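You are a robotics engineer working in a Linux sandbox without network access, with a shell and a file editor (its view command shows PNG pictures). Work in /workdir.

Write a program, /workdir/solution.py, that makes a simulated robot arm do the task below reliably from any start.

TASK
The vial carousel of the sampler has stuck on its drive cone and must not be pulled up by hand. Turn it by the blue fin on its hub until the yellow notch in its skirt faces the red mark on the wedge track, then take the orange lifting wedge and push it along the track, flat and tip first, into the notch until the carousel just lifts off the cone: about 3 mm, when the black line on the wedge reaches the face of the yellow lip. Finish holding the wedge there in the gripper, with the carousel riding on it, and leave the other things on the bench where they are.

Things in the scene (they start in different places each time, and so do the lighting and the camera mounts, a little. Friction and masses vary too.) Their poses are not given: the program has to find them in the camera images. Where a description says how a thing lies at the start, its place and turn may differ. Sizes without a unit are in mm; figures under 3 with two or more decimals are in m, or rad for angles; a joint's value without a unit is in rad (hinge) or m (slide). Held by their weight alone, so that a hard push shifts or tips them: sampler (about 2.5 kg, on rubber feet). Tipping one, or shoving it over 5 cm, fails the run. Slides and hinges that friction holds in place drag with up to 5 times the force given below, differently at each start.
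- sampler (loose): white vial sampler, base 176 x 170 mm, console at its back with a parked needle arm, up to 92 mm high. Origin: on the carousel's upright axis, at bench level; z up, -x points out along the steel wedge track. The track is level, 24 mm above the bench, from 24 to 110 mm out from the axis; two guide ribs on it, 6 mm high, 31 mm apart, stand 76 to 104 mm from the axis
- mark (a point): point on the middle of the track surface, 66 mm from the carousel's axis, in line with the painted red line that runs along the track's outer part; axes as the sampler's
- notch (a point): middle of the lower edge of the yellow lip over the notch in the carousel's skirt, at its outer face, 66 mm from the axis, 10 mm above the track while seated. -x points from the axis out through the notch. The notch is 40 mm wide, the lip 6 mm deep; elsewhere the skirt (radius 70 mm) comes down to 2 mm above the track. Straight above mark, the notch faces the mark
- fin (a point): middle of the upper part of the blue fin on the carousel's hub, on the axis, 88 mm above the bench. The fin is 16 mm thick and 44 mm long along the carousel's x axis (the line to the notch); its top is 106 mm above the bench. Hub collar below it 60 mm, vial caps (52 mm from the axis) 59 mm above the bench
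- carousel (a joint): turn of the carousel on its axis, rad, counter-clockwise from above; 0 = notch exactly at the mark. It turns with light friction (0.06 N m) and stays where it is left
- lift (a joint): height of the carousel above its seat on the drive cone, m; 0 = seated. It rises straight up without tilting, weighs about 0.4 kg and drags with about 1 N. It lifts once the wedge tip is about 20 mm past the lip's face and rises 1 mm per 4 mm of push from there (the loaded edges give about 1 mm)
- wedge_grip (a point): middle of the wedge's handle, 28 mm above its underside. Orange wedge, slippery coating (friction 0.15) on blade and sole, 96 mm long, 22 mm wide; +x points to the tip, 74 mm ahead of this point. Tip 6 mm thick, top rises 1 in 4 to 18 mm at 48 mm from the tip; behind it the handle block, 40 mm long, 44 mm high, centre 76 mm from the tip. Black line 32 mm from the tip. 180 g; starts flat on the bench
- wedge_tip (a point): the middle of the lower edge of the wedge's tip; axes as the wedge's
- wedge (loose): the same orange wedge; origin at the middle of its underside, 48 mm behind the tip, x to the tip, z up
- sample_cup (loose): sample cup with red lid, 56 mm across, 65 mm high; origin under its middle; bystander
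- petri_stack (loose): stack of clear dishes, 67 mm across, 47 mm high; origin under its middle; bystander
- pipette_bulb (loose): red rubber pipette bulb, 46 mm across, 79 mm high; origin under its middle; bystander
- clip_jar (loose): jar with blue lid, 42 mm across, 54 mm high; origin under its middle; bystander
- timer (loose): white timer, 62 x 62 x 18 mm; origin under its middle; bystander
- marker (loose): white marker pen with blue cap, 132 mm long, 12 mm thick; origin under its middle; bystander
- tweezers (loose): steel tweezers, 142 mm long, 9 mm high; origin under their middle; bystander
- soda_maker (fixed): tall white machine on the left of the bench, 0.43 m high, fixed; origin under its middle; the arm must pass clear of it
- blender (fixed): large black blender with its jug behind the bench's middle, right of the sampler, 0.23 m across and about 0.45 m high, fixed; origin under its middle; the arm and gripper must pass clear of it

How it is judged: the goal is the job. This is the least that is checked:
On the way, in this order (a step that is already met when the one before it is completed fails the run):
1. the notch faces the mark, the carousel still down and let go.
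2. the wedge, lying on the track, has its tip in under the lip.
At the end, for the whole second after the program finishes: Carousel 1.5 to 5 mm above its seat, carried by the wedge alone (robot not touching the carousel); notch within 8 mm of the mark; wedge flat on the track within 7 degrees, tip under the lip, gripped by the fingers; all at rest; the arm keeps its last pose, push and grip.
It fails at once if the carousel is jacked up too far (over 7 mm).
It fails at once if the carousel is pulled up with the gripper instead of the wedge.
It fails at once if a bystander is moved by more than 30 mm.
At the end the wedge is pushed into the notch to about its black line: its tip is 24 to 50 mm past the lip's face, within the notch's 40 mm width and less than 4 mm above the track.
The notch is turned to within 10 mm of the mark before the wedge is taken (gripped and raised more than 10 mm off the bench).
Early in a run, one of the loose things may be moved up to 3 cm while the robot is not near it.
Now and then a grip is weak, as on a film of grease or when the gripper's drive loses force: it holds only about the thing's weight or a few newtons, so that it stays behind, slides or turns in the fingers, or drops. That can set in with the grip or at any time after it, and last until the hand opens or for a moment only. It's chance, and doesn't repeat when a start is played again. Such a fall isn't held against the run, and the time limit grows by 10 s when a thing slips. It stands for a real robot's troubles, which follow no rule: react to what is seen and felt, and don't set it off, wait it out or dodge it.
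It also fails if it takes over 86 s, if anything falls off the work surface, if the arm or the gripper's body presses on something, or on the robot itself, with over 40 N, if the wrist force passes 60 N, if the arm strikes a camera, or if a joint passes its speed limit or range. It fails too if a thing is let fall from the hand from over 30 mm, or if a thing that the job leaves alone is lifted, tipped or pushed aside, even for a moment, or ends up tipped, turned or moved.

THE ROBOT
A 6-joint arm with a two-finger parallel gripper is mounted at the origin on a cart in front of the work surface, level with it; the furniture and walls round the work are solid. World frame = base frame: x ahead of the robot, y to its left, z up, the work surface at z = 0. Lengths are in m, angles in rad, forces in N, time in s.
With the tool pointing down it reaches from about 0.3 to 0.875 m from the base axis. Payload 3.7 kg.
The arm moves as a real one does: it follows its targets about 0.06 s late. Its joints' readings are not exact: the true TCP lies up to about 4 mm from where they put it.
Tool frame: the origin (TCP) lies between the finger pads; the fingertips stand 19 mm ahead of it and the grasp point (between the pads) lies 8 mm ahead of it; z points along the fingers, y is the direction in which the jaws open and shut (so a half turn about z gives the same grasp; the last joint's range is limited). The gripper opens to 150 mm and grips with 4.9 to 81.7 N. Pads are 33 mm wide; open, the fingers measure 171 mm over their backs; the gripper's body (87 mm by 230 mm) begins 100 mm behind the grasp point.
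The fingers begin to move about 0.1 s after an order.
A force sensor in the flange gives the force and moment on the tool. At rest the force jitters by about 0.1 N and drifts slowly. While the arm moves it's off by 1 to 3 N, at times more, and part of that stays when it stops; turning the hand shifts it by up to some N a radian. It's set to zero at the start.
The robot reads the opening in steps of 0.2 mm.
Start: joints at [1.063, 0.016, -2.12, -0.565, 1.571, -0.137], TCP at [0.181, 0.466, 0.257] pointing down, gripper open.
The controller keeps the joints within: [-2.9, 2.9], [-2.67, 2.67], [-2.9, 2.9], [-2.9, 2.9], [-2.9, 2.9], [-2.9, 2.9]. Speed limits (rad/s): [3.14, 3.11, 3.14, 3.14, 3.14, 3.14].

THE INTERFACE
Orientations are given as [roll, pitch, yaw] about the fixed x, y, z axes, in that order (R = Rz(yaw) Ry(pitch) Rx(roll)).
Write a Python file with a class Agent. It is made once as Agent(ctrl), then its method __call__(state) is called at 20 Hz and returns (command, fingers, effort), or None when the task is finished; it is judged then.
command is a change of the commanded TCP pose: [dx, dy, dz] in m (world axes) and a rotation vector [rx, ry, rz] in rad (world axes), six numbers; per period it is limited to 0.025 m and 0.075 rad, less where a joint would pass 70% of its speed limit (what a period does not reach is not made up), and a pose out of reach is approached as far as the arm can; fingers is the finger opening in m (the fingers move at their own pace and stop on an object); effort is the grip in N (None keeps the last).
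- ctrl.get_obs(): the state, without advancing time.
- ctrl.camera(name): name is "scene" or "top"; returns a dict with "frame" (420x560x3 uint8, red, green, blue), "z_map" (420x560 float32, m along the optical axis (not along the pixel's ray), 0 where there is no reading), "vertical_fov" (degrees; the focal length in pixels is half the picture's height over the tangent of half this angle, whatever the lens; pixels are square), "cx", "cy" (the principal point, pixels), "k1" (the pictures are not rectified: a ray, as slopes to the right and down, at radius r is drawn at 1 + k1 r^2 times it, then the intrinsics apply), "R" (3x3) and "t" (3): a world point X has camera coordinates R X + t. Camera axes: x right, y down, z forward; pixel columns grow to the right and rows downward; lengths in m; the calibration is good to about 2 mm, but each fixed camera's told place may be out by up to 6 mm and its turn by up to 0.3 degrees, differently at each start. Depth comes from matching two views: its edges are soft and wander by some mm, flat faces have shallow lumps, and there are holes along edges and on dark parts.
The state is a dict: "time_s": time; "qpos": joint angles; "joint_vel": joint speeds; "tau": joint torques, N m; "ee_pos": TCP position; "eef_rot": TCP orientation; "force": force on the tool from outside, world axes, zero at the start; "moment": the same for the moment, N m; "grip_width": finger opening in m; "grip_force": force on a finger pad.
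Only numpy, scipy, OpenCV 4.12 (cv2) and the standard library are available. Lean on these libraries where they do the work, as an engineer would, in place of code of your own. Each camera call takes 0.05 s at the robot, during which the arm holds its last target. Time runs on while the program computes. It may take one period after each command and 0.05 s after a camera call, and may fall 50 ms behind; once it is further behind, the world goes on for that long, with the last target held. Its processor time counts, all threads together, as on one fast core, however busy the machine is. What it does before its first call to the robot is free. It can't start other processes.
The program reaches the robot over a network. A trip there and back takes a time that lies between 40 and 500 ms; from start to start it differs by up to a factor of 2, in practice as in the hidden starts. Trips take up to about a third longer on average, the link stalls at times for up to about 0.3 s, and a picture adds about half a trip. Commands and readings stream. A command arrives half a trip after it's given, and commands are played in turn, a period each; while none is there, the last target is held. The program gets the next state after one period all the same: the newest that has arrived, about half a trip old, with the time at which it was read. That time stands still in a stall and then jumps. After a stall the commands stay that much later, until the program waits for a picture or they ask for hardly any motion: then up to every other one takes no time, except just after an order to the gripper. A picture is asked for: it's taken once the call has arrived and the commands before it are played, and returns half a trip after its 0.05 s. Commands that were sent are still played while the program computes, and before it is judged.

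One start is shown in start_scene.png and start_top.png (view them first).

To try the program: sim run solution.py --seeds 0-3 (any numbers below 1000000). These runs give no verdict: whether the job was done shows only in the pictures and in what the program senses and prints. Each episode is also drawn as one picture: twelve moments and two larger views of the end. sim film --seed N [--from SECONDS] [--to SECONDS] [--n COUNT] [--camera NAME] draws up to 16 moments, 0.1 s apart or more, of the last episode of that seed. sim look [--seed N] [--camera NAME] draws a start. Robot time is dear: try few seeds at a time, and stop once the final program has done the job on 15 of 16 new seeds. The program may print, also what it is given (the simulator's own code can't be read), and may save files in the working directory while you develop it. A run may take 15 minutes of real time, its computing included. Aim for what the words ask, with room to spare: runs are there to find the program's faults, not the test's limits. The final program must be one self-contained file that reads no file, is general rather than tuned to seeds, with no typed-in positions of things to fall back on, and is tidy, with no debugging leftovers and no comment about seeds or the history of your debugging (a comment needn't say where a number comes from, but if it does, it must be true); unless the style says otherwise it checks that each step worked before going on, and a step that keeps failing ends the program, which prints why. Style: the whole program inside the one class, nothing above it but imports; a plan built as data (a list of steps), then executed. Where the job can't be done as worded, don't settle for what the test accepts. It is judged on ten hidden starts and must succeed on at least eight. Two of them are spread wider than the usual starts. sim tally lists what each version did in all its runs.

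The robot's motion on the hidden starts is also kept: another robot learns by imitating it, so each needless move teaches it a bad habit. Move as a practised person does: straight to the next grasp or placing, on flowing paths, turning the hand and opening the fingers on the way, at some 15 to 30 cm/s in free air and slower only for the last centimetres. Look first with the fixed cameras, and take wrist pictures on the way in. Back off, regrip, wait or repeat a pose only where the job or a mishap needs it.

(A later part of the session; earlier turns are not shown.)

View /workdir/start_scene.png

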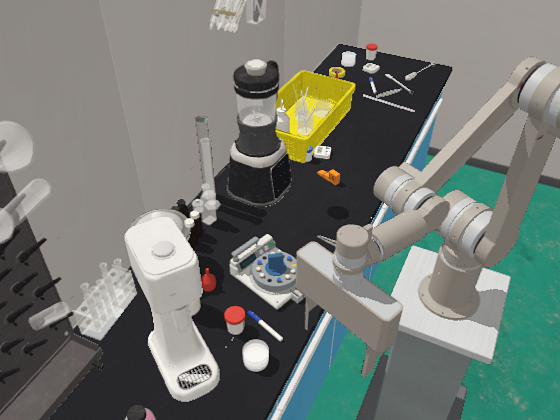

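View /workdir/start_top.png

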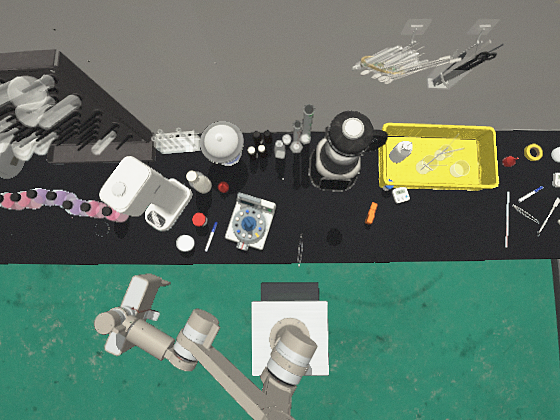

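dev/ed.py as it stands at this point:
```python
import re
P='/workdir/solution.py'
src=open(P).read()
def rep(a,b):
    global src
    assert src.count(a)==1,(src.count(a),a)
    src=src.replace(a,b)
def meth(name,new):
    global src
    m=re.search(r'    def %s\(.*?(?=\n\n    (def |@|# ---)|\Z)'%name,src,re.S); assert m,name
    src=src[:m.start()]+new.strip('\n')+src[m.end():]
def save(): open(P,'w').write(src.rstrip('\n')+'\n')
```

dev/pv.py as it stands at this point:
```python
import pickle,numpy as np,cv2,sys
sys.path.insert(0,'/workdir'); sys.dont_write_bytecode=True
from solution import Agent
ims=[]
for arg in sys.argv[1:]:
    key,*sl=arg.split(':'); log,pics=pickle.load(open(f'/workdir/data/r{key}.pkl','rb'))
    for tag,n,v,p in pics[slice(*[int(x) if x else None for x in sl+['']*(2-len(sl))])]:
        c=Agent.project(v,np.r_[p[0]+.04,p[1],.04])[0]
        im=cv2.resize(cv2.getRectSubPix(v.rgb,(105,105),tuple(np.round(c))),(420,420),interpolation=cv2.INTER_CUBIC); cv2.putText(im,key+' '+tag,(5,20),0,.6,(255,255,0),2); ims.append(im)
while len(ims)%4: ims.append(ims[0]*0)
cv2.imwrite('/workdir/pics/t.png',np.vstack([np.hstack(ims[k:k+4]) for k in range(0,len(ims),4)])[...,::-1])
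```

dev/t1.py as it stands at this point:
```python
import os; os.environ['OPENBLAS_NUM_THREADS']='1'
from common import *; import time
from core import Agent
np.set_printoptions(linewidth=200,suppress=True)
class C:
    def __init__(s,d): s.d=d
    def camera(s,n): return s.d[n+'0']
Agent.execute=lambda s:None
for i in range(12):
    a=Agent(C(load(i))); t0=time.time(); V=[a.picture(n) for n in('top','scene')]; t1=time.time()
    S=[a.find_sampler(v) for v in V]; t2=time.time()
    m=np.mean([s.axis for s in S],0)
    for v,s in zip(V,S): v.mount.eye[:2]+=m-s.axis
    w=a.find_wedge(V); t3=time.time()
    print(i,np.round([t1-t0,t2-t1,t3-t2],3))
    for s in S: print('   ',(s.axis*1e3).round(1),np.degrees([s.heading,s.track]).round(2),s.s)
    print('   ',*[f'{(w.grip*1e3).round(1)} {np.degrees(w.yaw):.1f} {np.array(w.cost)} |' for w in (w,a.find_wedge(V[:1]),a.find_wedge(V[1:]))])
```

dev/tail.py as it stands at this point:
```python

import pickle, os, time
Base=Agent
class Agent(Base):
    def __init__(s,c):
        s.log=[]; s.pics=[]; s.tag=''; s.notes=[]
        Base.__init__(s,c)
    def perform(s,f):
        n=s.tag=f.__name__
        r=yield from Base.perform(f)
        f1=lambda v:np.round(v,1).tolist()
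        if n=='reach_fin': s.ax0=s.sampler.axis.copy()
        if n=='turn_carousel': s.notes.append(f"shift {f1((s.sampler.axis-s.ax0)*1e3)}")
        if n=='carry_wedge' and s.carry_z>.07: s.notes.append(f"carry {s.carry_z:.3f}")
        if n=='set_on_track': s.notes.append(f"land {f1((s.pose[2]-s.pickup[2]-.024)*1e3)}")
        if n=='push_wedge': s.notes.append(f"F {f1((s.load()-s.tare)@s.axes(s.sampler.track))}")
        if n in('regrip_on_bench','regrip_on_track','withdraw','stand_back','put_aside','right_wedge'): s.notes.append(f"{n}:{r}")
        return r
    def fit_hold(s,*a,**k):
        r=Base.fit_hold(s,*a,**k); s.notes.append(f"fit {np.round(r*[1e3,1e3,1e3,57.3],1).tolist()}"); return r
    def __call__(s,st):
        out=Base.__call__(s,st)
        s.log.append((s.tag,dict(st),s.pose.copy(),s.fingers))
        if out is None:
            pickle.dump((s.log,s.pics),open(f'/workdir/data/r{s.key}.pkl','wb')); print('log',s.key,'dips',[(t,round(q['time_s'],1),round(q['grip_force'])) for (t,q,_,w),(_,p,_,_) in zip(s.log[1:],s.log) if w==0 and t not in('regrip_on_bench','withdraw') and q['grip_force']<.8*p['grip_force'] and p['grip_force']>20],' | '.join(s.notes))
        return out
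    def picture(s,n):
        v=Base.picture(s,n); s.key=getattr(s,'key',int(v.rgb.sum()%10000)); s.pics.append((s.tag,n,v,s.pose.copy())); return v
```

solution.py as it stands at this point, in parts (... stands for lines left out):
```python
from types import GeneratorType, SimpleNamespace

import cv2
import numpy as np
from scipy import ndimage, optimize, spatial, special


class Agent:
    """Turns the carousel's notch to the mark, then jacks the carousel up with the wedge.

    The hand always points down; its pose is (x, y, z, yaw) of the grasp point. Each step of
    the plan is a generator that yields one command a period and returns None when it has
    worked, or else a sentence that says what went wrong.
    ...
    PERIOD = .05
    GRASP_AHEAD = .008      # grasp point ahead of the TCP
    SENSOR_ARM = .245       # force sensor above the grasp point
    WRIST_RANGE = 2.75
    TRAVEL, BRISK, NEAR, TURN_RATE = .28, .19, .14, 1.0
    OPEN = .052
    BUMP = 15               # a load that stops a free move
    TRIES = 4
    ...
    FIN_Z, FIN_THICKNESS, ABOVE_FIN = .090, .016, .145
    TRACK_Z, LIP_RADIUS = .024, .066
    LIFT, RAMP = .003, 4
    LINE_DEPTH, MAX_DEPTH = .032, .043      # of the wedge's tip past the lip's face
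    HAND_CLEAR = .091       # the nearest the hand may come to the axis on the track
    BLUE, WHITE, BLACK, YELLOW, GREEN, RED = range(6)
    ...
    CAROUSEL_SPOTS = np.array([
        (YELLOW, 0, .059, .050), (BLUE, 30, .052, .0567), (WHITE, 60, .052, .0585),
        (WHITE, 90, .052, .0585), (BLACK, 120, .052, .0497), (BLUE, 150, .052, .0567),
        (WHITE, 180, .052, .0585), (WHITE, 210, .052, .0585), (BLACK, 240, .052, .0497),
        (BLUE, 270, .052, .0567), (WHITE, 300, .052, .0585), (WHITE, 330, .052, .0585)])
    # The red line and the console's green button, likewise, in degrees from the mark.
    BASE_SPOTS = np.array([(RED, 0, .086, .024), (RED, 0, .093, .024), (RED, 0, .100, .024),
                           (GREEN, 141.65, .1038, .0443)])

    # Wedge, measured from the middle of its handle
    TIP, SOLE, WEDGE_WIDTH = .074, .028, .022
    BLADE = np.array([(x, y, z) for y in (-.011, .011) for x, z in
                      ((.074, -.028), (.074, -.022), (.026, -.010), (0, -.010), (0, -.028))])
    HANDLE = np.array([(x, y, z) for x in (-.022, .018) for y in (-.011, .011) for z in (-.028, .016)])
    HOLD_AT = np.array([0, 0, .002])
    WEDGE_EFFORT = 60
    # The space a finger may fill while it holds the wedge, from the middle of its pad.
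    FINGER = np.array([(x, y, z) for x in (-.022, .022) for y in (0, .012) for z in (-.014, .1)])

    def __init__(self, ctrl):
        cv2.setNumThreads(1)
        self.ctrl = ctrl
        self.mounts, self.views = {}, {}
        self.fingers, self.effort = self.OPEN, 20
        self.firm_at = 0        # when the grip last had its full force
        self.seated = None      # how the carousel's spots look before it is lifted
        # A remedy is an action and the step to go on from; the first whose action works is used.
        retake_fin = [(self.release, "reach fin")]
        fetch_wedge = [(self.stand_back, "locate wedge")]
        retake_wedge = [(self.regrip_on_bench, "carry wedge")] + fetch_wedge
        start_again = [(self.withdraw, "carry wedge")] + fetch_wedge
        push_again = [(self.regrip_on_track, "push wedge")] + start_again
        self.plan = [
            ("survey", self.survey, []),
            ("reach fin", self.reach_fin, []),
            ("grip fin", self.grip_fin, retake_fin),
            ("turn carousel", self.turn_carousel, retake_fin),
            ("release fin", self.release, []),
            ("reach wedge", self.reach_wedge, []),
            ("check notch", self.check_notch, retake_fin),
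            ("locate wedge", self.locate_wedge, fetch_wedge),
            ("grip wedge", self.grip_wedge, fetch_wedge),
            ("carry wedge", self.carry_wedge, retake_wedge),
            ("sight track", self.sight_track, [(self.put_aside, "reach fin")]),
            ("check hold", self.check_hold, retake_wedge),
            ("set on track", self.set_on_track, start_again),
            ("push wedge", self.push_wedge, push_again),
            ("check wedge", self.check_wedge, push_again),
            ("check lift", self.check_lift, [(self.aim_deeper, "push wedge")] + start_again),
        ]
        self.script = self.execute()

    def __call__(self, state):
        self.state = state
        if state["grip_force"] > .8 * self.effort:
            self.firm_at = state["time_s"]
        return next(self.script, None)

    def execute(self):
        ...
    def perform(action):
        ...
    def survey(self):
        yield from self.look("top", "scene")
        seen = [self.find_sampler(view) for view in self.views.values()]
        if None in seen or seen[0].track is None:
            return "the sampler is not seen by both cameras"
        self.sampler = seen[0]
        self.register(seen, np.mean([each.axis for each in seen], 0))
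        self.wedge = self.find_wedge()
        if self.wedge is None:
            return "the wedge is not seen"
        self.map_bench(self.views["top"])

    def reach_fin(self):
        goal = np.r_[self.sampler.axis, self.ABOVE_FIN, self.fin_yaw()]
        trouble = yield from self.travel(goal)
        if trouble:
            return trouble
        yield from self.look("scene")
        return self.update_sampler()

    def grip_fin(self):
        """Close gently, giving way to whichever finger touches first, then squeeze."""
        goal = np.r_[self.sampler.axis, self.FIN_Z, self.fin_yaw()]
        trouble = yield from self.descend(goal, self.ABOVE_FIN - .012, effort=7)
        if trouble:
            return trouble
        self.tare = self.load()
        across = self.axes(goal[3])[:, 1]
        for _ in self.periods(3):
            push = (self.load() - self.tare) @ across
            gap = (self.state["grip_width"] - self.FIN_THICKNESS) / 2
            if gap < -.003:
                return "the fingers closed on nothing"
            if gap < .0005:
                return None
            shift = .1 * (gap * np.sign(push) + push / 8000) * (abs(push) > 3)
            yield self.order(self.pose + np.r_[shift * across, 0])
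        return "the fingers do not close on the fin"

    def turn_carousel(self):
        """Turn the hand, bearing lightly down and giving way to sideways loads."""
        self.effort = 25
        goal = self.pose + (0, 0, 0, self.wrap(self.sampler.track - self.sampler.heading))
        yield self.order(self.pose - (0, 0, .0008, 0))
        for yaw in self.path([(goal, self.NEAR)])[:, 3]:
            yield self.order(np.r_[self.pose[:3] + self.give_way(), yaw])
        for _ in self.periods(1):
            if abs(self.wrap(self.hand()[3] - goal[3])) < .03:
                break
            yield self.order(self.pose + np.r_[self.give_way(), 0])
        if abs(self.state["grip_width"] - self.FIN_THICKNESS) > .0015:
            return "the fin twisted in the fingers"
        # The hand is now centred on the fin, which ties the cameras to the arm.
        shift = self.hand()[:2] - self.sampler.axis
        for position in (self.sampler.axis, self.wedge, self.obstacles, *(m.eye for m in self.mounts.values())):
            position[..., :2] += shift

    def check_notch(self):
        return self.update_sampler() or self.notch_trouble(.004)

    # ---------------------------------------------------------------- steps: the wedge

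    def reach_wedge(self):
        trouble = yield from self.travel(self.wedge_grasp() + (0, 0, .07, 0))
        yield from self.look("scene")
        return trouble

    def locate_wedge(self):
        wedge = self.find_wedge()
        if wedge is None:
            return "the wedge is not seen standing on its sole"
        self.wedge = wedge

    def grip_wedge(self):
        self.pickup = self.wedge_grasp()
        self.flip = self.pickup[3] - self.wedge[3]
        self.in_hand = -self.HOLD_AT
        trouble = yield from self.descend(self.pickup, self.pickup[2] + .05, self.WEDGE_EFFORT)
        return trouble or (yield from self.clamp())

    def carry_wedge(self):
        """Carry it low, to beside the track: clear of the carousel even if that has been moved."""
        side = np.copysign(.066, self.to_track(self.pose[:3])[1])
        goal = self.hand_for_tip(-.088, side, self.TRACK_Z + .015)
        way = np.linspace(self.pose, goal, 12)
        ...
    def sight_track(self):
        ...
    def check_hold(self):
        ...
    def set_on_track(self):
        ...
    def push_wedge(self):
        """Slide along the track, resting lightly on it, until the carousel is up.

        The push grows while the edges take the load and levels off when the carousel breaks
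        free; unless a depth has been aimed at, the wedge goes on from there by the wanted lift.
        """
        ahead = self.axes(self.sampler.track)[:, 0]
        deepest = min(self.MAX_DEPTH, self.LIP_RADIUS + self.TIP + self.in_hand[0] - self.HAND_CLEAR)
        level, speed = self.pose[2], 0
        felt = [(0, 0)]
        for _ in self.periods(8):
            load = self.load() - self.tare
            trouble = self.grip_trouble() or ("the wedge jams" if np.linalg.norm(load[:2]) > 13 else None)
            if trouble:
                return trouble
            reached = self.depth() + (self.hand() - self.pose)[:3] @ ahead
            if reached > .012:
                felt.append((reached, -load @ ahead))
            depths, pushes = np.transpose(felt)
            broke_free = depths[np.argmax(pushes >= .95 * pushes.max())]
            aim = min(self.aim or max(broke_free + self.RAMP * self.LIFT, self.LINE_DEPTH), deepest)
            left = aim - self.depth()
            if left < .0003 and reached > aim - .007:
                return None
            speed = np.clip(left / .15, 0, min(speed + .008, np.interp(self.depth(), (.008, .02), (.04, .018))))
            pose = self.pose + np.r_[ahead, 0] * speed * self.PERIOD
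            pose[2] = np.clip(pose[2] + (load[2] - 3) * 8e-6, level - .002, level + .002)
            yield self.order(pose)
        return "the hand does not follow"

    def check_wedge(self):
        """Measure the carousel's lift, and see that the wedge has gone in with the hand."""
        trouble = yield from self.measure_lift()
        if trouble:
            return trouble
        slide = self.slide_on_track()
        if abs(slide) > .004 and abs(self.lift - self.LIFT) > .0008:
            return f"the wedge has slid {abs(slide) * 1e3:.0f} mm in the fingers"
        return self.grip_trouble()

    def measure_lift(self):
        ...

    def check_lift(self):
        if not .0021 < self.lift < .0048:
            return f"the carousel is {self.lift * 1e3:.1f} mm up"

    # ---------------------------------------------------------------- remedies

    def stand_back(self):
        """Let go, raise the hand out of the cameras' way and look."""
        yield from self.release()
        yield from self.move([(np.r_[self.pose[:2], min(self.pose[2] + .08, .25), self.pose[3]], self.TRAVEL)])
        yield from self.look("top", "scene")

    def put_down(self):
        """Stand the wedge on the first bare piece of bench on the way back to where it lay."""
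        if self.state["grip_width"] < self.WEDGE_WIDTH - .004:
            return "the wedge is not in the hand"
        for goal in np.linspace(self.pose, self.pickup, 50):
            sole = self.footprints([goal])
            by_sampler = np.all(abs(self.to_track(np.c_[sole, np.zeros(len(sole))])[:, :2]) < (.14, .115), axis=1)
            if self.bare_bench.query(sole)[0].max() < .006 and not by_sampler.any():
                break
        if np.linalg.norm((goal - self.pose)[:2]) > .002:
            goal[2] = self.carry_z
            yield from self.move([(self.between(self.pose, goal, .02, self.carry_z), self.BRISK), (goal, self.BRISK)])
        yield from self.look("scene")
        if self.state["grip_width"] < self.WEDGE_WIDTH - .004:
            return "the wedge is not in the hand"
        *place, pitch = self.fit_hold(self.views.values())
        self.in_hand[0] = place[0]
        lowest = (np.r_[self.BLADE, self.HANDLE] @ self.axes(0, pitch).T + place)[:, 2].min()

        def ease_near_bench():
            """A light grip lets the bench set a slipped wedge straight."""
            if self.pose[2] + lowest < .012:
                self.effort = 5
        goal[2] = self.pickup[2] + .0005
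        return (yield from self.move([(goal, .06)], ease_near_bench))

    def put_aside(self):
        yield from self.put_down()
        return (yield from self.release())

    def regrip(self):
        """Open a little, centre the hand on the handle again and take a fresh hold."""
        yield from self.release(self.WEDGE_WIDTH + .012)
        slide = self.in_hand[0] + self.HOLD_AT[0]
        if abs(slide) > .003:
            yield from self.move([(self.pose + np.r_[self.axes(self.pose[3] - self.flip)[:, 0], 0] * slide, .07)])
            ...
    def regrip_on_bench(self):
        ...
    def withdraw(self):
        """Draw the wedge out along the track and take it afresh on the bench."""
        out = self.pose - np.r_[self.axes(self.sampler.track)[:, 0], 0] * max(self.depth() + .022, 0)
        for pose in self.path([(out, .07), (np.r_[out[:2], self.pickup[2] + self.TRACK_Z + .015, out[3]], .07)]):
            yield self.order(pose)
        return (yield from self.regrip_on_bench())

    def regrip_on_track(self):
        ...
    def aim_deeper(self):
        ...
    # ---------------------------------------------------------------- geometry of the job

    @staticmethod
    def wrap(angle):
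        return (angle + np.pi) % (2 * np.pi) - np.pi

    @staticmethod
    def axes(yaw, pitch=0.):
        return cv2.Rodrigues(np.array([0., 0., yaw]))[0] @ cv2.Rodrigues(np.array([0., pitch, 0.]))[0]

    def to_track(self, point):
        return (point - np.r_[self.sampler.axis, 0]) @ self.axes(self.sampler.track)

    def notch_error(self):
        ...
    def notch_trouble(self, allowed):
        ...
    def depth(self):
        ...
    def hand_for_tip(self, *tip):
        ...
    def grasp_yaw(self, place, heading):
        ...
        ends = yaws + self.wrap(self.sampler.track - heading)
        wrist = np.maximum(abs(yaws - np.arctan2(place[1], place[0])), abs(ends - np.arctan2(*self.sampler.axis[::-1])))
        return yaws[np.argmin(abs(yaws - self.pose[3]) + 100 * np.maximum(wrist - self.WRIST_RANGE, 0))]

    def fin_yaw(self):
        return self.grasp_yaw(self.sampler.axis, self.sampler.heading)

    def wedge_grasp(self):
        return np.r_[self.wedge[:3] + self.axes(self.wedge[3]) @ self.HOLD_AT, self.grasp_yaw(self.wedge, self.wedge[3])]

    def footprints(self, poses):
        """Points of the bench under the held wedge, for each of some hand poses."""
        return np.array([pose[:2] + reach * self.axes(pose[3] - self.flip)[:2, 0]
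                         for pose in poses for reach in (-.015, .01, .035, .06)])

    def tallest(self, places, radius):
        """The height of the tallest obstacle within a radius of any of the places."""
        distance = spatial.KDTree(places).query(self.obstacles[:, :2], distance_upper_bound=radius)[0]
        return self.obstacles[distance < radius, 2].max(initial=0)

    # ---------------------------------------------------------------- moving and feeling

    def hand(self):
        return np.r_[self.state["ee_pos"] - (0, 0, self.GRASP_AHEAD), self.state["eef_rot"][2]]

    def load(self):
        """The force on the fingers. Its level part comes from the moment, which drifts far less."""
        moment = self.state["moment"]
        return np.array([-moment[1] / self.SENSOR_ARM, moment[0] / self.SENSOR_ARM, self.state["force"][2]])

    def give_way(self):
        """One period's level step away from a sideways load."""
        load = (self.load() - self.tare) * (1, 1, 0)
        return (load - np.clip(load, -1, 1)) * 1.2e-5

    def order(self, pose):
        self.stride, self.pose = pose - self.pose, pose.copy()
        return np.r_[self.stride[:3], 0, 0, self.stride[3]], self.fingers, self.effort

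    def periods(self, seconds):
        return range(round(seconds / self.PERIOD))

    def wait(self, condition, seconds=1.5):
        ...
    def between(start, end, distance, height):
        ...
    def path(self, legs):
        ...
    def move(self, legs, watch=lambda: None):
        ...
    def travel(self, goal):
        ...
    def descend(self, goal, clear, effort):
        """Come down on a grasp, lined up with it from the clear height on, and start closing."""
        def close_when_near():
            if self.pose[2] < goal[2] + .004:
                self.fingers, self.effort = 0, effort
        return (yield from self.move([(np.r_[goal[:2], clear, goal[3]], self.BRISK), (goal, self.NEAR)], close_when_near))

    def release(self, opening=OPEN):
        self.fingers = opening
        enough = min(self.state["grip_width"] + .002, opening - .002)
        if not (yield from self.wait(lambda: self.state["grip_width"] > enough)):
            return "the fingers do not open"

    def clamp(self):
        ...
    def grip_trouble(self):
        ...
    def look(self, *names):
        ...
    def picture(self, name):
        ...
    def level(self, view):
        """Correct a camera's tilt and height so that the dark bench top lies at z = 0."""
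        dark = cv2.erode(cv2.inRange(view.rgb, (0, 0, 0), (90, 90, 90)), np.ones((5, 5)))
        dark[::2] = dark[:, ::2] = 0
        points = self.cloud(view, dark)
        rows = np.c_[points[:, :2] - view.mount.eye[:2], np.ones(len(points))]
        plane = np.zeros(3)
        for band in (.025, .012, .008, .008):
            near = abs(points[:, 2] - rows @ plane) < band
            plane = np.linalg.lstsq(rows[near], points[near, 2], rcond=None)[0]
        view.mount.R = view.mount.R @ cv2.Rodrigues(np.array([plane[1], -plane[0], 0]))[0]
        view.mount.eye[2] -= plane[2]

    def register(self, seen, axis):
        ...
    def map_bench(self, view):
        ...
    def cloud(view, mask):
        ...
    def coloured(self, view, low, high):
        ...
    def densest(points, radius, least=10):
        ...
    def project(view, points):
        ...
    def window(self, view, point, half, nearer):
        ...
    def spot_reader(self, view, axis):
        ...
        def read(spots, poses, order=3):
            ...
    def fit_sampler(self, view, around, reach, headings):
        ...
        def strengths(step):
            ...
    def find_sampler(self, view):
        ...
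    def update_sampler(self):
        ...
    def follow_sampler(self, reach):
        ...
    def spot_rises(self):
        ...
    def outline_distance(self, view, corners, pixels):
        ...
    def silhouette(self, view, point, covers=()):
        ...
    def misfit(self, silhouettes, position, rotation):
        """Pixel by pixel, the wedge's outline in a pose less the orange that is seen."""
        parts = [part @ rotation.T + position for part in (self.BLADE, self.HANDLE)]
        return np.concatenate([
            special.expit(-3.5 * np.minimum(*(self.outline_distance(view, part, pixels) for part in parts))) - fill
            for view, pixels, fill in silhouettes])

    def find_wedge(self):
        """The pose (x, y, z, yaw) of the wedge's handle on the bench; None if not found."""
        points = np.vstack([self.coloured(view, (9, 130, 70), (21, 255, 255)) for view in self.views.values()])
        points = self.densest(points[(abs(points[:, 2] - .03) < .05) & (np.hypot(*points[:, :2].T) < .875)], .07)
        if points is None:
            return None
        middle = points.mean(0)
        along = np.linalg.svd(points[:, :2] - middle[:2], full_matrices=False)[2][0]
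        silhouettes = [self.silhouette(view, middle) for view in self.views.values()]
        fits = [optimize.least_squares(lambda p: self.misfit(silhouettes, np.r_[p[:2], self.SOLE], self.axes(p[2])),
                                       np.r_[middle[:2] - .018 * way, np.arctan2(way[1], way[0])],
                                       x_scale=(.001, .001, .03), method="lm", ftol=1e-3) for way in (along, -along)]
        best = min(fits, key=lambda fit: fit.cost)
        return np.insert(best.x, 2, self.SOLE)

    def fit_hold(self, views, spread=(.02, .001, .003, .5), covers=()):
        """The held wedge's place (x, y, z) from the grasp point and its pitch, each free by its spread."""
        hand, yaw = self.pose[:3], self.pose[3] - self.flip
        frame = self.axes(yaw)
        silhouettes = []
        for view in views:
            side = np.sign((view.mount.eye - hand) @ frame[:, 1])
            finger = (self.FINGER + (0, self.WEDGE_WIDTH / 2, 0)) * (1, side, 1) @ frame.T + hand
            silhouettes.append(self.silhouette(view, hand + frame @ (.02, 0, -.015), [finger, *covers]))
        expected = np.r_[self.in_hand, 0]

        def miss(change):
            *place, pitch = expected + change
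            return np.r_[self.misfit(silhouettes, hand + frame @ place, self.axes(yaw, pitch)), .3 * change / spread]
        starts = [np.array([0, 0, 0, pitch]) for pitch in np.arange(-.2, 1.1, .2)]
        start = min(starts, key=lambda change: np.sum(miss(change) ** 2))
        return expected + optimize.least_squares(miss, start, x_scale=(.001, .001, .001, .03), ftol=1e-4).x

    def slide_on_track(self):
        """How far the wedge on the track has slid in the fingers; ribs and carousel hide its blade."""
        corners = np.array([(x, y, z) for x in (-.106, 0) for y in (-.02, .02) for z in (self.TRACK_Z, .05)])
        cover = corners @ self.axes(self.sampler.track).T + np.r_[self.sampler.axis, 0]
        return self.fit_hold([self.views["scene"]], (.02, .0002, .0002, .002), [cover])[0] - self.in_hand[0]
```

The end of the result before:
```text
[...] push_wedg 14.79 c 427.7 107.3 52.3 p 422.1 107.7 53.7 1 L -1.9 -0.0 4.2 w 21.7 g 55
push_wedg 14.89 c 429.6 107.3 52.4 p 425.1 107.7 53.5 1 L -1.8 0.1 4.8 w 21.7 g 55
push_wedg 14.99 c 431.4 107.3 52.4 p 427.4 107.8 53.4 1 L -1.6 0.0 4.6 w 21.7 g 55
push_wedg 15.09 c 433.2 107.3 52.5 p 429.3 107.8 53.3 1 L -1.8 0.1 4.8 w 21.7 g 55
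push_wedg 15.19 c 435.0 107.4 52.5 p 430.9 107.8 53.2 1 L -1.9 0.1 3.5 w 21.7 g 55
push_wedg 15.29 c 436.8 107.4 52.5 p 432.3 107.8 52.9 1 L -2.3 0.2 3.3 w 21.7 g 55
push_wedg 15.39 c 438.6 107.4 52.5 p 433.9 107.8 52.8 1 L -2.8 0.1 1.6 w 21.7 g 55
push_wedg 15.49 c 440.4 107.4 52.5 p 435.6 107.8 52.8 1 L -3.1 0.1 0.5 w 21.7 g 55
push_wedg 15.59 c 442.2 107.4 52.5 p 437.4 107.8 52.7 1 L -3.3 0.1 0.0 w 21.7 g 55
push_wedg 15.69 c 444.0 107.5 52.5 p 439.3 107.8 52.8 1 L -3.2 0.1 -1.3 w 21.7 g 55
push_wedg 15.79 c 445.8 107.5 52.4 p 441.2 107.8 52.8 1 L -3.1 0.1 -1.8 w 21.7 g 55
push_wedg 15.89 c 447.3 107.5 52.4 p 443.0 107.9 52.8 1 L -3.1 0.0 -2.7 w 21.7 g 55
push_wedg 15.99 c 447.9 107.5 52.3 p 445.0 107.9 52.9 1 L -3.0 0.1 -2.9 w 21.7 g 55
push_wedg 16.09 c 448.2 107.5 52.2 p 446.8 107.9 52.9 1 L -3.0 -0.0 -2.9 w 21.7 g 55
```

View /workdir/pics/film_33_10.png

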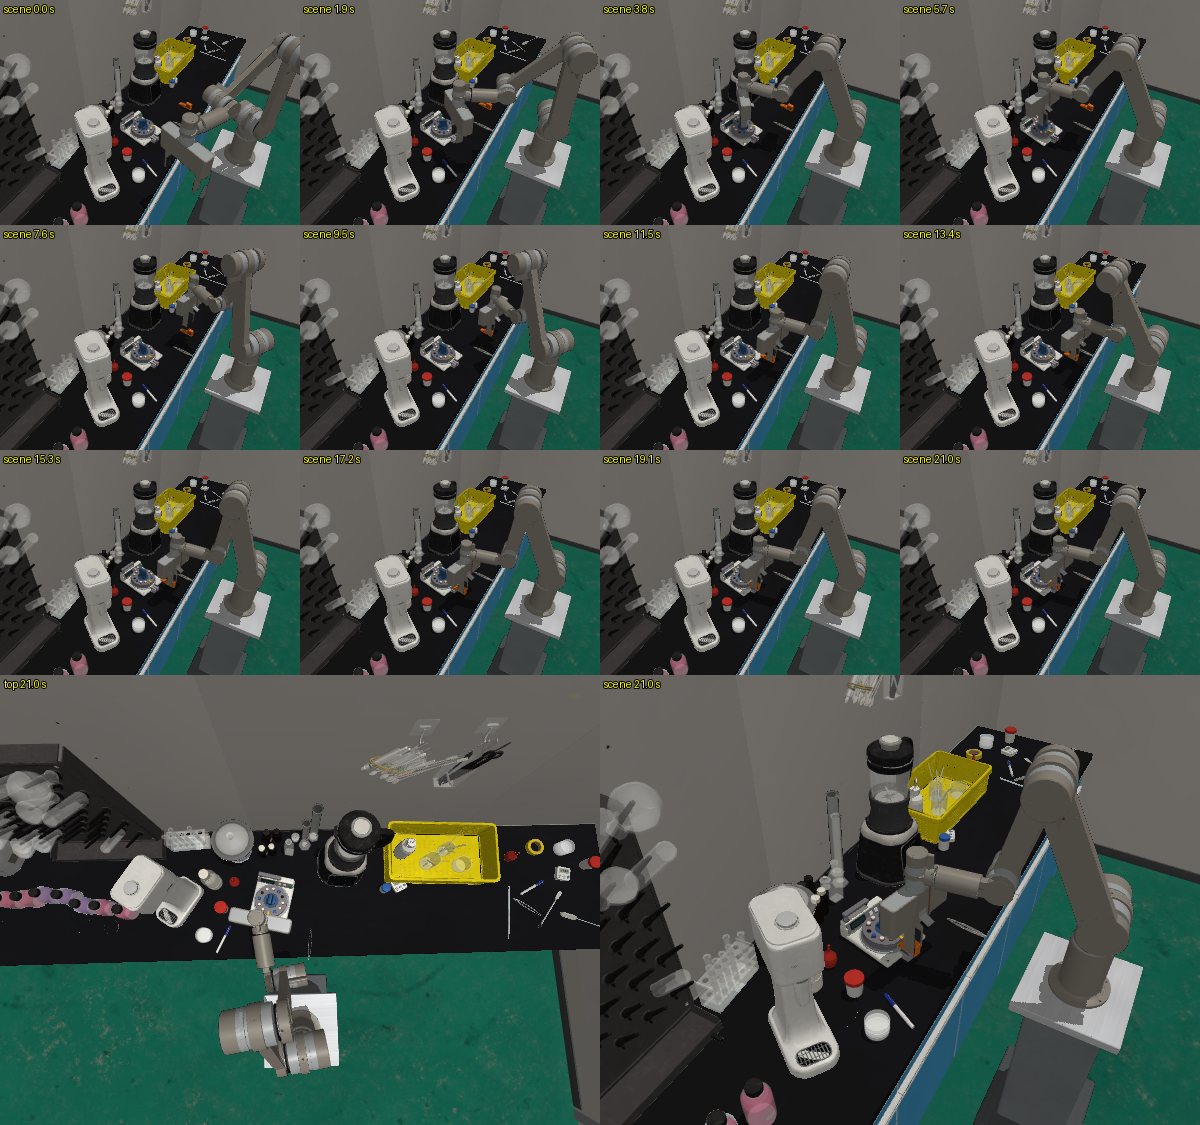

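```bash
cd /workdir/dev; cat > e3.py <<'E'
import ed
from ed import rep,meth
rep("> .8 * self.effort","> .96 * self.effort")
rep("WEDGE_EFFORT = 60","WEDGE_EFFORT = 70")
rep(" and abs(self.lift - self.LIFT) > .0008:",":")
rep("(0, 0, .0008, 0)","(0, 0, .0005, 0)")
rep("bearing lightly down and giving way to sideways loads","bearing lightly down and giving way to the carousel's bearing")
meth("give_way",'''
    def give_way(self):
        """One period's step away from the load on the fin, never above where it was gripped."""
        load = self.load() - self.tare - (0, 0, 2)
        step = (load - np.clip(load, -1, 1)) * (1.5e-5, 1.5e-5, 8e-6)
        step[2] = min(step[2], self.FIN_Z - self.pose[2])
        return step
''')
ed.save()
E
python3 e3.py
cat > inj.py <<'E'

Logged=Agent
class Agent(Logged):
    def __call__(s,st):
        out=Logged.__call__(s,st)
        if out is None: return out
        tag,n0,n1=MODE
        if s.tag==tag or hasattr(s,'n'):
            s.n=getattr(s,'n',0)+1
            if n0<=s.n<n1: return out[0],max(out[1],.027),out[2]
        return out
E
cat > inj.sh <<'E'
# seed tag n0 n1
cd /workdir; (cat solution.py dev/tail.py dev/inj.py; echo "MODE=('$2',$3,$4)") > dev/run_$1.py; sim run dev/run_$1.py --seeds $1 | grep -v -e "printed:" -e "drawn, pic" -e "^1 run" | sed 's/peaks (.*limit)://'
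E
bash inj.sh 5 carry_wedge 18 28; bash inj.sh 6 set_on_track 1 9; bash inj.sh 8 set_on_track 26 34; bash inj.sh 9 turn_carousel 10 40;  bash inj.sh 11 carry_wedge 7 17; bash inj.sh 12 push_wedge 8 16
```

```text
seed 5: ran (22.91 s)
   {'wrist_N': 12.09, 'joint_speed': 0.39}
    11.1 s, carry wedge: the wedge is not square between the fingers
    Done: carousel 2.5 mm up, wedge 38.1 mm past the lip, notch 0.6 mm from the mark.
    log 6018 dips [('carry_wedge', 10.9, 0)] shift [0.8, -1.4] | regrip_on_bench:the wedge is not in the hand | stand_back:None | fit [1.7, 0.7, 0.5, 1.3] | land -0.6 | F [-5.4, 0.2, 6.5] | fit [0.7, 0.8, -2.1, 0.0]
seed 6: stopped at 18.44 s: the force at the wrist passed 60 N (18.44 s, 0.07 s of it while the program computed)
   {'wrist_N': 60.68, 'joint_speed': 0.42}
    13.7 s, set on track: the wedge is not square between the fingers
    17.8 s, grip wedge: the wedge is not square between the fingers
seed 8: ran (27.5 s)
   {'wrist_N': 41.19, 'joint_speed': 0.32}
    15.5 s, push wedge: the wedge jams
    Done: carousel 2.6 mm up, wedge 36.2 mm past the lip, notch 1.2 mm from the mark.
    log 2879 dips [('set_on_track', 14.4, 0)] shift [1.6, 0.6] | fit [-0.6, -0.5, 0.1, 1.1] | land -1.5 | F [-24.7, -0.4, 35.2] | regrip_on_track:the wedge is not under the lip | fit [-21.5, 0.9, -17.8, -18.1] | withdraw:None | fit [-1.9, -0.6, -1.9, 1.9] | land 0.8 | F [-4.7, 0.1, 6.3] | fit [-2.7, -0.3, -2.2, 0.0]
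seed 9: ran (23.14 s)
   {'wrist_N': 14.55, 'joint_speed': 0.32}
    6.1 s, turn carousel: the fin twisted in the fingers
    Done: carousel 2.5 mm up, wedge 36.8 mm past the lip, notch 0.6 mm from the mark.
    log 9548 dips [('turn_carousel', 5.3, 0)] shift [0.0, 0.0] | shift [1.3, -0.8] | fit [1.1, 0.1, 0.6, 0.9] | land -1.4 | F [-6.7, -0.1, 7.3] | fit [-0.7, 0.1, -2.0, 0.0]
seed 11: stopped at 21.40 s: the force at the wrist passed 60 N (21.4 s)
   {'wrist_N': 60.8, 'joint_speed': 0.32}
    10.6 s, carry wedge: the wedge is not square between the fingers
    16.4 s, grip wedge: the wedge is not square between the fingers
    17.8 s, grip wedge: the hand met something
    20.9 s, grip wedge: the wedge is not square between the fingers
seed 12: ran (25.61 s)
   {'wrist_N': 12.26, 'joint_speed': 0.48}
    13.6 s, push wedge: the wedge is not square between the fingers
    Done: carousel 2.4 mm up, wedge 36.5 mm past the lip, notch 0.7 mm from the mark.
    log 7947 dips [] shift [1.7, -0.5] | fit [-1.5, 1.2, -1.5, -1.9] | land -0.6 | F [0.1, 0.0, 2.5] | regrip_on_track:the wedge is not under the lip | fit [-23.7, 2.4, -18.5, -21.1] | withdraw:None | fit [-3.4, 1.4, -1.2, -0.6] | land 0.2 | F [-6.3, 0.4, 6.3] | fit [-5.2, 1.7, -2.2, -0.0]
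```

```bash
cd /workdir; sed -i "s/        if out is None:\$/        if out is None or (s.tag=='grip_wedge' and s.log[-2][0]!=s.tag and getattr(s,'n',0)):/" dev/tail.py
cat >> dev/inj.py <<'E'
    def locate_wedge(s):
        if os.path.exists('/workdir/data/stop') and getattr(s,'n',0):
            s.TRIES=1; return 'stop'
        return Logged.locate_wedge(s)
E
touch data/stop; bash dev/inj.sh 6 set_on_track 1 9; bash dev/inj.sh 11 carry_wedge 7 17; rm data/stop; cp data/r5105.pkl data/rs1.pkl; cp data/r8406.pkl data/rs2.pkl; cp data/r6018.pkl data/ru1.pkl; python3 dev/pv.py s1:-2 s2:-2 u1:4:6 2879:6:7
```

View /workdir/pics/t.png

```text
seed 6: ran (17.47 s, 0.05 s of it while the program computed)
   {'wrist_N': 9.06, 'joint_speed': 0.42}
    13.7 s, set on track: the wedge is not square between the fingers
    16.0 s, locate wedge: stop
    Giving up: 'locate wedge' failed 1 times.
    log 5105 dips [('set_on_track', 13.5, 0)] shift [3.3, -2.2] | fit [-1.3, 0.9, -0.3, 0.4] | land 15.0 | withdraw:the wedge is not in the hand | stand_back:None
seed 11: ran (16.41 s, 0.14 s of it while the program computed)
   {'wrist_N': 9.44, 'joint_speed': 0.32}
    10.7 s, carry wedge: the wedge is not square between the fingers
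    15.0 s, locate wedge: stop
    Giving up: 'locate wedge' failed 1 times.
    log 8406 dips [('carry_wedge', 10.5, 0)] shift [0.8, 0.0] | fit [-6.1, -1.6, 11.7, 0.2] | regrip_on_bench:the wedge is not square between the fingers | stand_back:None
```

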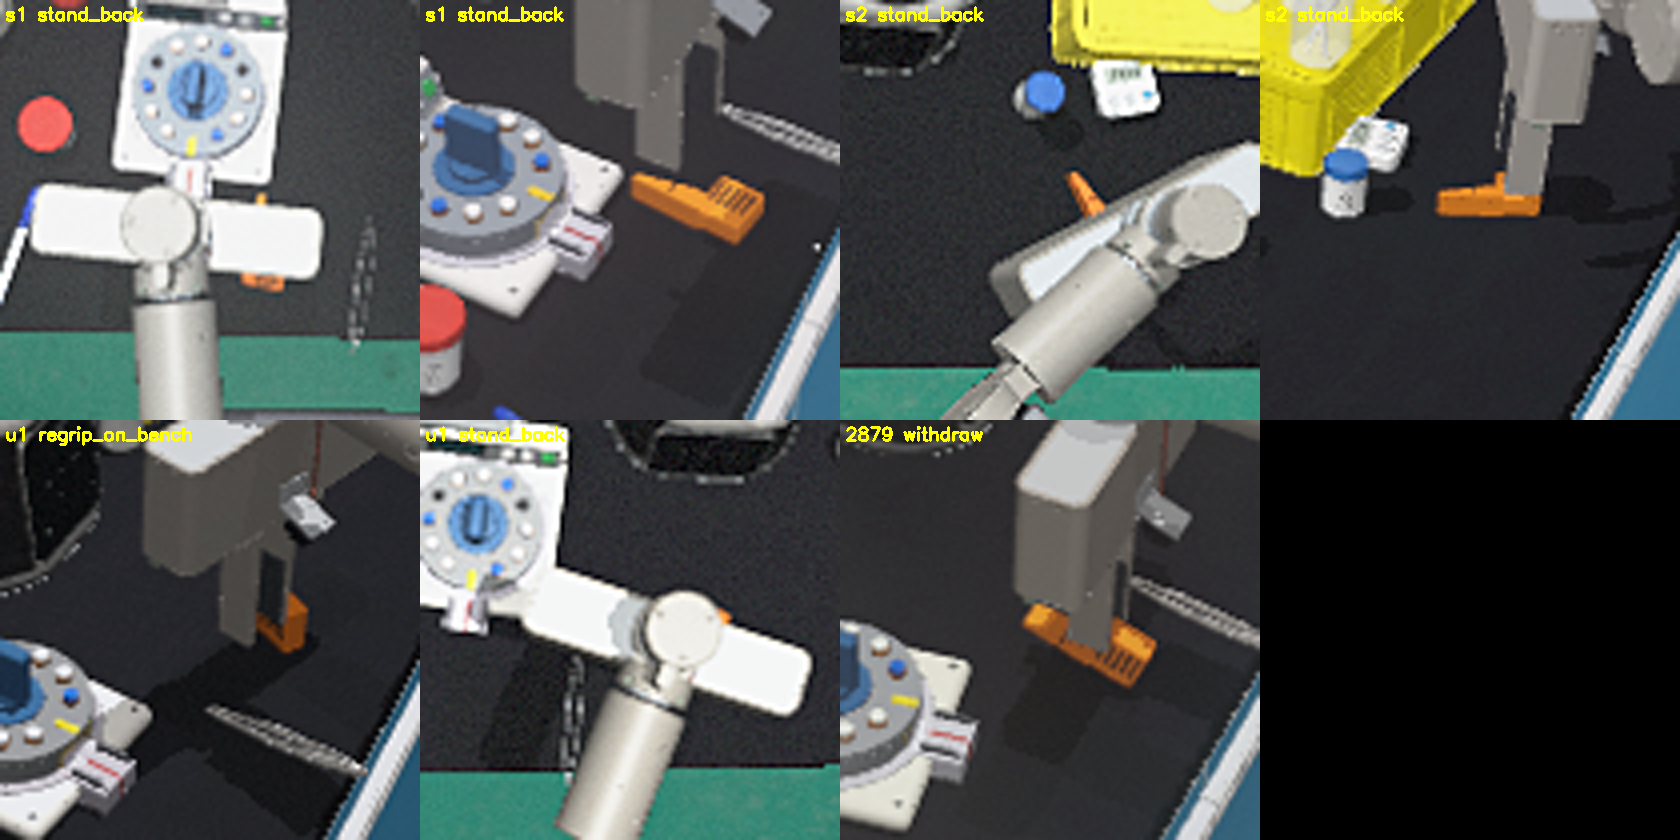

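```bash
cd /workdir/dev; cat > e4.py <<'E'
import ed
from ed import rep,meth
rep('''("locate wedge", self.locate_wedge, fetch_wedge)''','''("locate wedge", self.locate_wedge, [(self.stand_wedge_up, "locate wedge")] + fetch_wedge)''')
rep('''        self.wedge = self.find_wedge()
        if self.wedge is None:
            return "the wedge is not seen"
''','''        trouble = self.locate_wedge()
        if trouble:
            return trouble
        self.home = self.wedge.copy()
''')
meth("locate_wedge",'''
    def locate_wedge(self):
        wedge, self.roll = self.find_wedge()
        if wedge is None:
            return "the wedge is not seen in a pose it can be taken from"
        self.wedge = wedge
        if self.roll:
            return "the wedge lies on its side"
''')
meth("grip_wedge",'''
    def grip_wedge(self):
        goal = self.wedge_grasp()
        self.flip = goal[3] - self.wedge[3]
        self.in_hand = -self.HOLD_AT
        return (yield from self.descend(goal, goal[2] + .05, self.WEDGE_EFFORT)) or (yield from self.clamp())
''')
rep("for goal in np.linspace(self.pose, self.pickup, 50):","""home = np.r_[self.home[:3], self.pose[3] + self.wrap(self.home[3] + self.flip - self.pose[3])]
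        for goal in np.linspace(self.pose, home, 50):""")
rep("goal[2] = self.pickup[2] + .0005","goal[2] = self.SOLE + self.HOLD_AT[2]")
rep("self.pickup[2] + self.TRACK_Z + .015","self.TRACK_Z + self.SOLE + .017")
meth("stand_back",'''
    def stand_back(self):
        """Let go, raise the hand out of the cameras' way (higher each time) and look."""
        yield from self.release(max(self.OPEN, self.state["grip_width"] + .01))
        height = np.clip(self.pose[2] + .07, .2, .34)
        yield from self.move([(np.r_[self.pose[:2], height, self.pose[3]], self.TRAVEL)])
        yield from self.look("top", "scene")

    def stand_wedge_up(self):
        """Take a toppled wedge by the ends of its handle to open bench and roll it onto its sole."""
        if not self.roll:
            return "the wedge is not on its side"
        spot, away = self.open_bench()
        if spot is None:
            return "there is no room to stand the wedge up"
        frame = self.axes(self.wedge[3], 0, self.roll)
        handle_way = np.arctan2(frame[1, 2], frame[0, 2])
        turn = self.wrap(np.arctan2(-away[1], -away[0]) - handle_way)
        grasp = np.r_[(self.wedge[:3] + frame @ (-.002, 0, .013))[:2], .018,
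                      self.grasp_yaw(self.wedge, handle_way, spot, turn)]
        self.fingers = self.HANDLE_LENGTH + .026
        trouble = yield from self.descend(grasp, .08, self.WEDGE_EFFORT)
        if trouble:
            return trouble
        yield from self.clamp()
        if abs(self.state["grip_width"] - self.HANDLE_LENGTH) > .004:
            return "the handle was missed"
        over = np.r_[spot, .085, grasp[3] + turn]
        trouble = yield from self.move([(self.between(grasp, over, .005, over[2]), self.BRISK), (over, self.TRAVEL)])
        if trouble:
            return trouble
        hinge = np.array([-away[1], away[0], 0]) * np.radians(72)
        yield from self.lean(hinge, -.041)
        yield from self.release(self.HANDLE_LENGTH + .026)
        yield from self.lean(-hinge, .075)
        yield from self.look("scene")
''')
rep("    TIP, SOLE, WEDGE_WIDTH = .074, .028, .022\n","    TIP, SOLE, WEDGE_WIDTH, HANDLE_LENGTH = .074, .028, .022, .040\n")
rep('''def axes(yaw, pitch=0.):
        return cv2.Rodrigues(np.array([0., 0., yaw]))[0] @ cv2.Rodrigues(np.array([0., pitch, 0.]))[0]''','''def axes(yaw, pitch=0, roll=0):
        return Rotation.from_euler("xyz", (roll, pitch, yaw)).as_matrix()''')
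rep("spatial, special\n","spatial, special\nfrom scipy.spatial.transform import Rotation\n")
rep("cv2.Rodrigues(np.array([plane[1], -plane[0], 0]))[0]","self.axes(0, -plane[0], plane[1])")
meth("grasp_yaw",'''
    def grasp_yaw(self, place, heading, destination, turn):
        """The nearest hand yaw along a heading that leaves the wrist room for the turn to follow."""
        yaws = self.wrap(heading) + np.pi * np.arange(-2, 3)
        wrist = np.maximum(abs(yaws - np.arctan2(place[1], place[0])),
                           abs(yaws + turn - np.arctan2(destination[1], destination[0])))
        return yaws[np.argmin(abs(yaws - self.pose[3]) + 100 * np.maximum(wrist - self.WRIST_RANGE, 0))]

    def grasp_for_track(self, point, heading):
        """The hand pose that takes a thing which is then to be lined up with the track."""
        return np.r_[point, self.grasp_yaw(point, heading, self.sampler.axis, self.wrap(self.sampler.track - heading))]
''')
meth("fin_yaw",'''
    def fin_grasp(self, height):
        return self.grasp_for_track(np.r_[self.sampler.axis, height], self.sampler.heading)
''')
meth("wedge_grasp",'''
    def wedge_grasp(self):
        return self.grasp_for_track(self.wedge[:3] + self.HOLD_AT, self.wedge[3])
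''')
rep('''        goal = np.r_[self.sampler.axis, self.ABOVE_FIN, self.fin_yaw()]
        trouble = yield from self.travel(goal)''','''        trouble = yield from self.travel(self.fin_grasp(self.ABOVE_FIN))''')
rep("np.r_[self.sampler.axis, self.FIN_Z, self.fin_yaw()]","self.fin_grasp(self.FIN_Z)")
rep('''    # ---------------------------------------------------------------- moving and feeling''','''    def open_bench(self):
        """A bare spot with room to lean the hand sideways, away from the sampler, and that direction."""
        spots = self.bare_bench.data[::15]
        for spot in spots[np.argsort(np.linalg.norm(spots - self.home[:2], axis=1))][:150]:
            outward = spot / np.linalg.norm(spot)
            away = np.array([-outward[1], outward[0]])
            away *= np.sign(away @ (spot - self.sampler.axis))
            if (np.linalg.norm(spot - self.sampler.axis) > .27 and .42 < np.linalg.norm(spot) < .68
                    and self.bare_bench.query(spot + np.outer((-.06, -.03, .03, .06), outward))[0].max() < .006
                    and self.tallest(spot + np.outer((.05, .15, .25, .35), away), .13) < .025):
                return spot, away
        return None, None

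    # ---------------------------------------------------------------- moving and feeling''')
rep('''    def release(self''','''    def lean(self, rotation, rise):
        """Swing the hand by a rotation vector while it rises or sinks; the opposite swing must follow."""
        shares = np.hanning(50)
        for share in shares / shares.sum():
            command, fingers, effort = self.order(self.pose + (0, 0, share * rise, 0))
            yield np.r_[command[:3], share * rotation], fingers, effort

    def release(self''')
meth("find_wedge",'''
    def find_wedge(self):
        """The handle's pose (x, y, z, yaw) and the wedge's roll; no pose if no outline fits."""
        points = np.vstack([self.coloured(view, (9, 130, 70), (21, 255, 255)) for view in self.views.values()])
        points = points[(abs(points[:, 2] - .03) < .05) & (np.hypot(*points[:, :2].T) < .875)
                        & (np.hypot(*self.to_track(points)[:, :2].T) > .075)]
        points = self.densest(points, .07)
        if points is None:
            return None, 0
        middle = points.mean(0)
        along = np.linalg.svd(points[:, :2] - middle[:2], full_matrices=False)[2][0]
        silhouettes = [self.silhouette(view, middle) for view in self.views.values()]
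        area = sum(fill.sum() for _, _, fill in silhouettes)

        def fit(pose, free):
            """Adjust the first entries of (x, y, yaw, z, pitch, roll); gives the mismatch and the pose."""
            def miss(head):
                x, y, yaw, z, pitch, roll = np.r_[head, pose[free:]]
                return self.misfit(silhouettes, (x, y, z), self.axes(yaw, pitch, roll))
            best = optimize.least_squares(miss, pose[:free], x_scale=(.001, .001, .03, .001, .03)[:free],
                                          method="lm", ftol=1e-3)
            return best.cost / area, *best.x, *pose[free:]

        def flat(height, roll):
            return min(fit((*(middle[:2] - .018 * way), np.arctan2(way[1], way[0]), height, 0, roll), 3)
                       for way in (along, -along))
        best = flat(self.SOLE, 0)
        if best[0] > self.GOOD_FIT:
            propped = fit(best[1:], 5)
            others = [flat(self.WEDGE_WIDTH / 2, roll) for roll in (-np.pi / 2, np.pi / 2)] + [propped]
            best = min(others) if min(others)[0] < .6 * best[0] else best
        mismatch, x, y, yaw, z, _, roll = best
        tip = self.to_track(np.array([x, y, z]) + self.TIP * self.axes(yaw)[:, 0])
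        self.mm = best
        if mismatch > 2.5 * self.GOOD_FIT or np.hypot(*tip[:2]) < self.LIP_RADIUS:
            return None, 0
        return np.array([x, y, z if roll else max(z, self.SOLE), yaw]), roll
''')
rep("    WEDGE_EFFORT = 70\n","    WEDGE_EFFORT = 70\n    GOOD_FIT = .04          # mismatch of its outline, per orange pixel\n")
rep('''            trouble = self.grip_trouble() or ("the wedge jams" if np.linalg.norm(load[:2]) > 13 else None)
            if trouble:
                return trouble
            reached = self.depth() + (self.hand() - self.pose)[:3] @ ahead
''','''            lag = (self.pose - self.hand())[:3] @ ahead
            reached = self.depth() - lag
            if -load @ ahead > (14 if reached > .012 else 6):
                yield self.order(self.pose - np.r_[ahead, 0] * min(lag, .02))
                return "the wedge jams"
            if self.grip_trouble():
                return self.grip_trouble()
''')
ed.save()
E
python3 e4.py; sed -i 's/s.pickup\[2\]/.03/; s/right_wedge/stand_wedge_up/' tail.py
sed -i "s/        if n=='reach_fin'/        if n=='locate_wedge' and hasattr(s,'mm'): s.notes.append(f'mm {np.round(s.mm,3).tolist()}')\n&/" tail.py
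cat > t4.py <<'E'
import os; os.environ['OPENBLAS_NUM_THREADS']='1'
import pickle,numpy as np,glob,sys,time
sys.path.insert(0,'/workdir'); sys.dont_write_bytecode=True
from solution import Agent
from types import SimpleNamespace as N
a=Agent(None)
for f in sorted(glob.glob('/workdir/data/r*.pkl')):
    log,pics=pickle.load(open(f,'rb')); a.sampler=a.find_sampler(pics[0][2]); o=f[14:-4]
    for tag in('survey','reach_wedge','stand_back'):
        a.views={n:v for t,n,v,p in pics if t==tag}
        if a.views:
            t=time.time(); w,r=a.find_wedge(); o+=f' {a.mm[0]:.3f}'+(f' z{a.mm[4]:.3f} r{r:.1f}' if a.mm[4]!=.028 else '')+f'({time.time()-t:.2f}s)'
            if tag=='stand_back':
                a.GOOD_FIT=9; a.find_wedge(); o+=f' upright {a.mm[0]:.3f}'; del a.GOOD_FIT
    print(o,end=' ; ')
E
python3 t4.py
```

```text
r1069 0.016(0.05s) ; r1288 0.039(0.03s) 0.028(0.01s) ; r16 0.051(0.15s) 0.054(0.10s) ; r2202 0.037(0.03s) 0.040(0.02s) ; r2806 0.048(0.18s) 0.043(0.10s) ; r2879 0.038(0.03s) 0.034(0.02s) ; r3316 0.024(0.03s) 0.022(0.02s) ; r3585 0.031(0.04s) 0.035(0.02s) ; r3627 0.037(0.03s) 0.028(0.02s) ; r3896 0.020(0.04s) 0.015(0.02s) ; r5105 0.018(0.03s) 0.012(0.03s) 0.016 z0.011 r1.6(0.16s) upright 0.069 ; r5660 0.015(0.03s) 0.026(0.03s) ; r575 0.051(0.14s) 0.053(0.08s) ; r5894 0.038(0.03s) 0.042(0.10s) ; r6018 0.053(0.23s) 0.049(0.12s) 0.030(0.03s) upright 0.030 ; r6161 0.027(0.03s) 0.020(0.02s) ; r6285 0.036(0.03s) 0.026(0.06s) ; r7596 0.025(0.04s) 0.034(0.02s) ; r7832 0.036(0.04s) 0.040(0.02s) ; r7947 0.040(0.18s) 0.047(0.09s) ; r8071 0.028(0.04s) 0.013(0.02s) ; r8104 0.031(0.03s) 0.024(0.02s) ; r8137 0.016(0.03s) 0.008(0.03s) ; r8301 0.035(0.03s) 0.026(0.03s) ; r8406 0.042(0.14s) 0.045(0.09s) 0.015 z0.011 r1.6(0.14s) upright 0.044 ; r8563 0.017(0.03s) 0.014(0.05s) ; r8776 0.026(0.03s) 0.026(0.01s) ; r9445 0.029(0.03s) 0.029(0.02s) ; r9548 0.020(0.03s) 0.019(0.02s) ; r9946 0.019(0.03s) 0.027(0.02s) ; rs1 0.018(0.03s) 0.012(0.03s) 0.016 z0.011 r1.6(0.16s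) upright 0.069 ; rs2 0.042(0.14s) 0.045(0.09s) 0.015 z0.011 r1.6(0.15s) upright 0.044 ; ru1 0.053(0.23s) 0.049(0.12s) 0.030(0.03s) upright 0.030 ;
```

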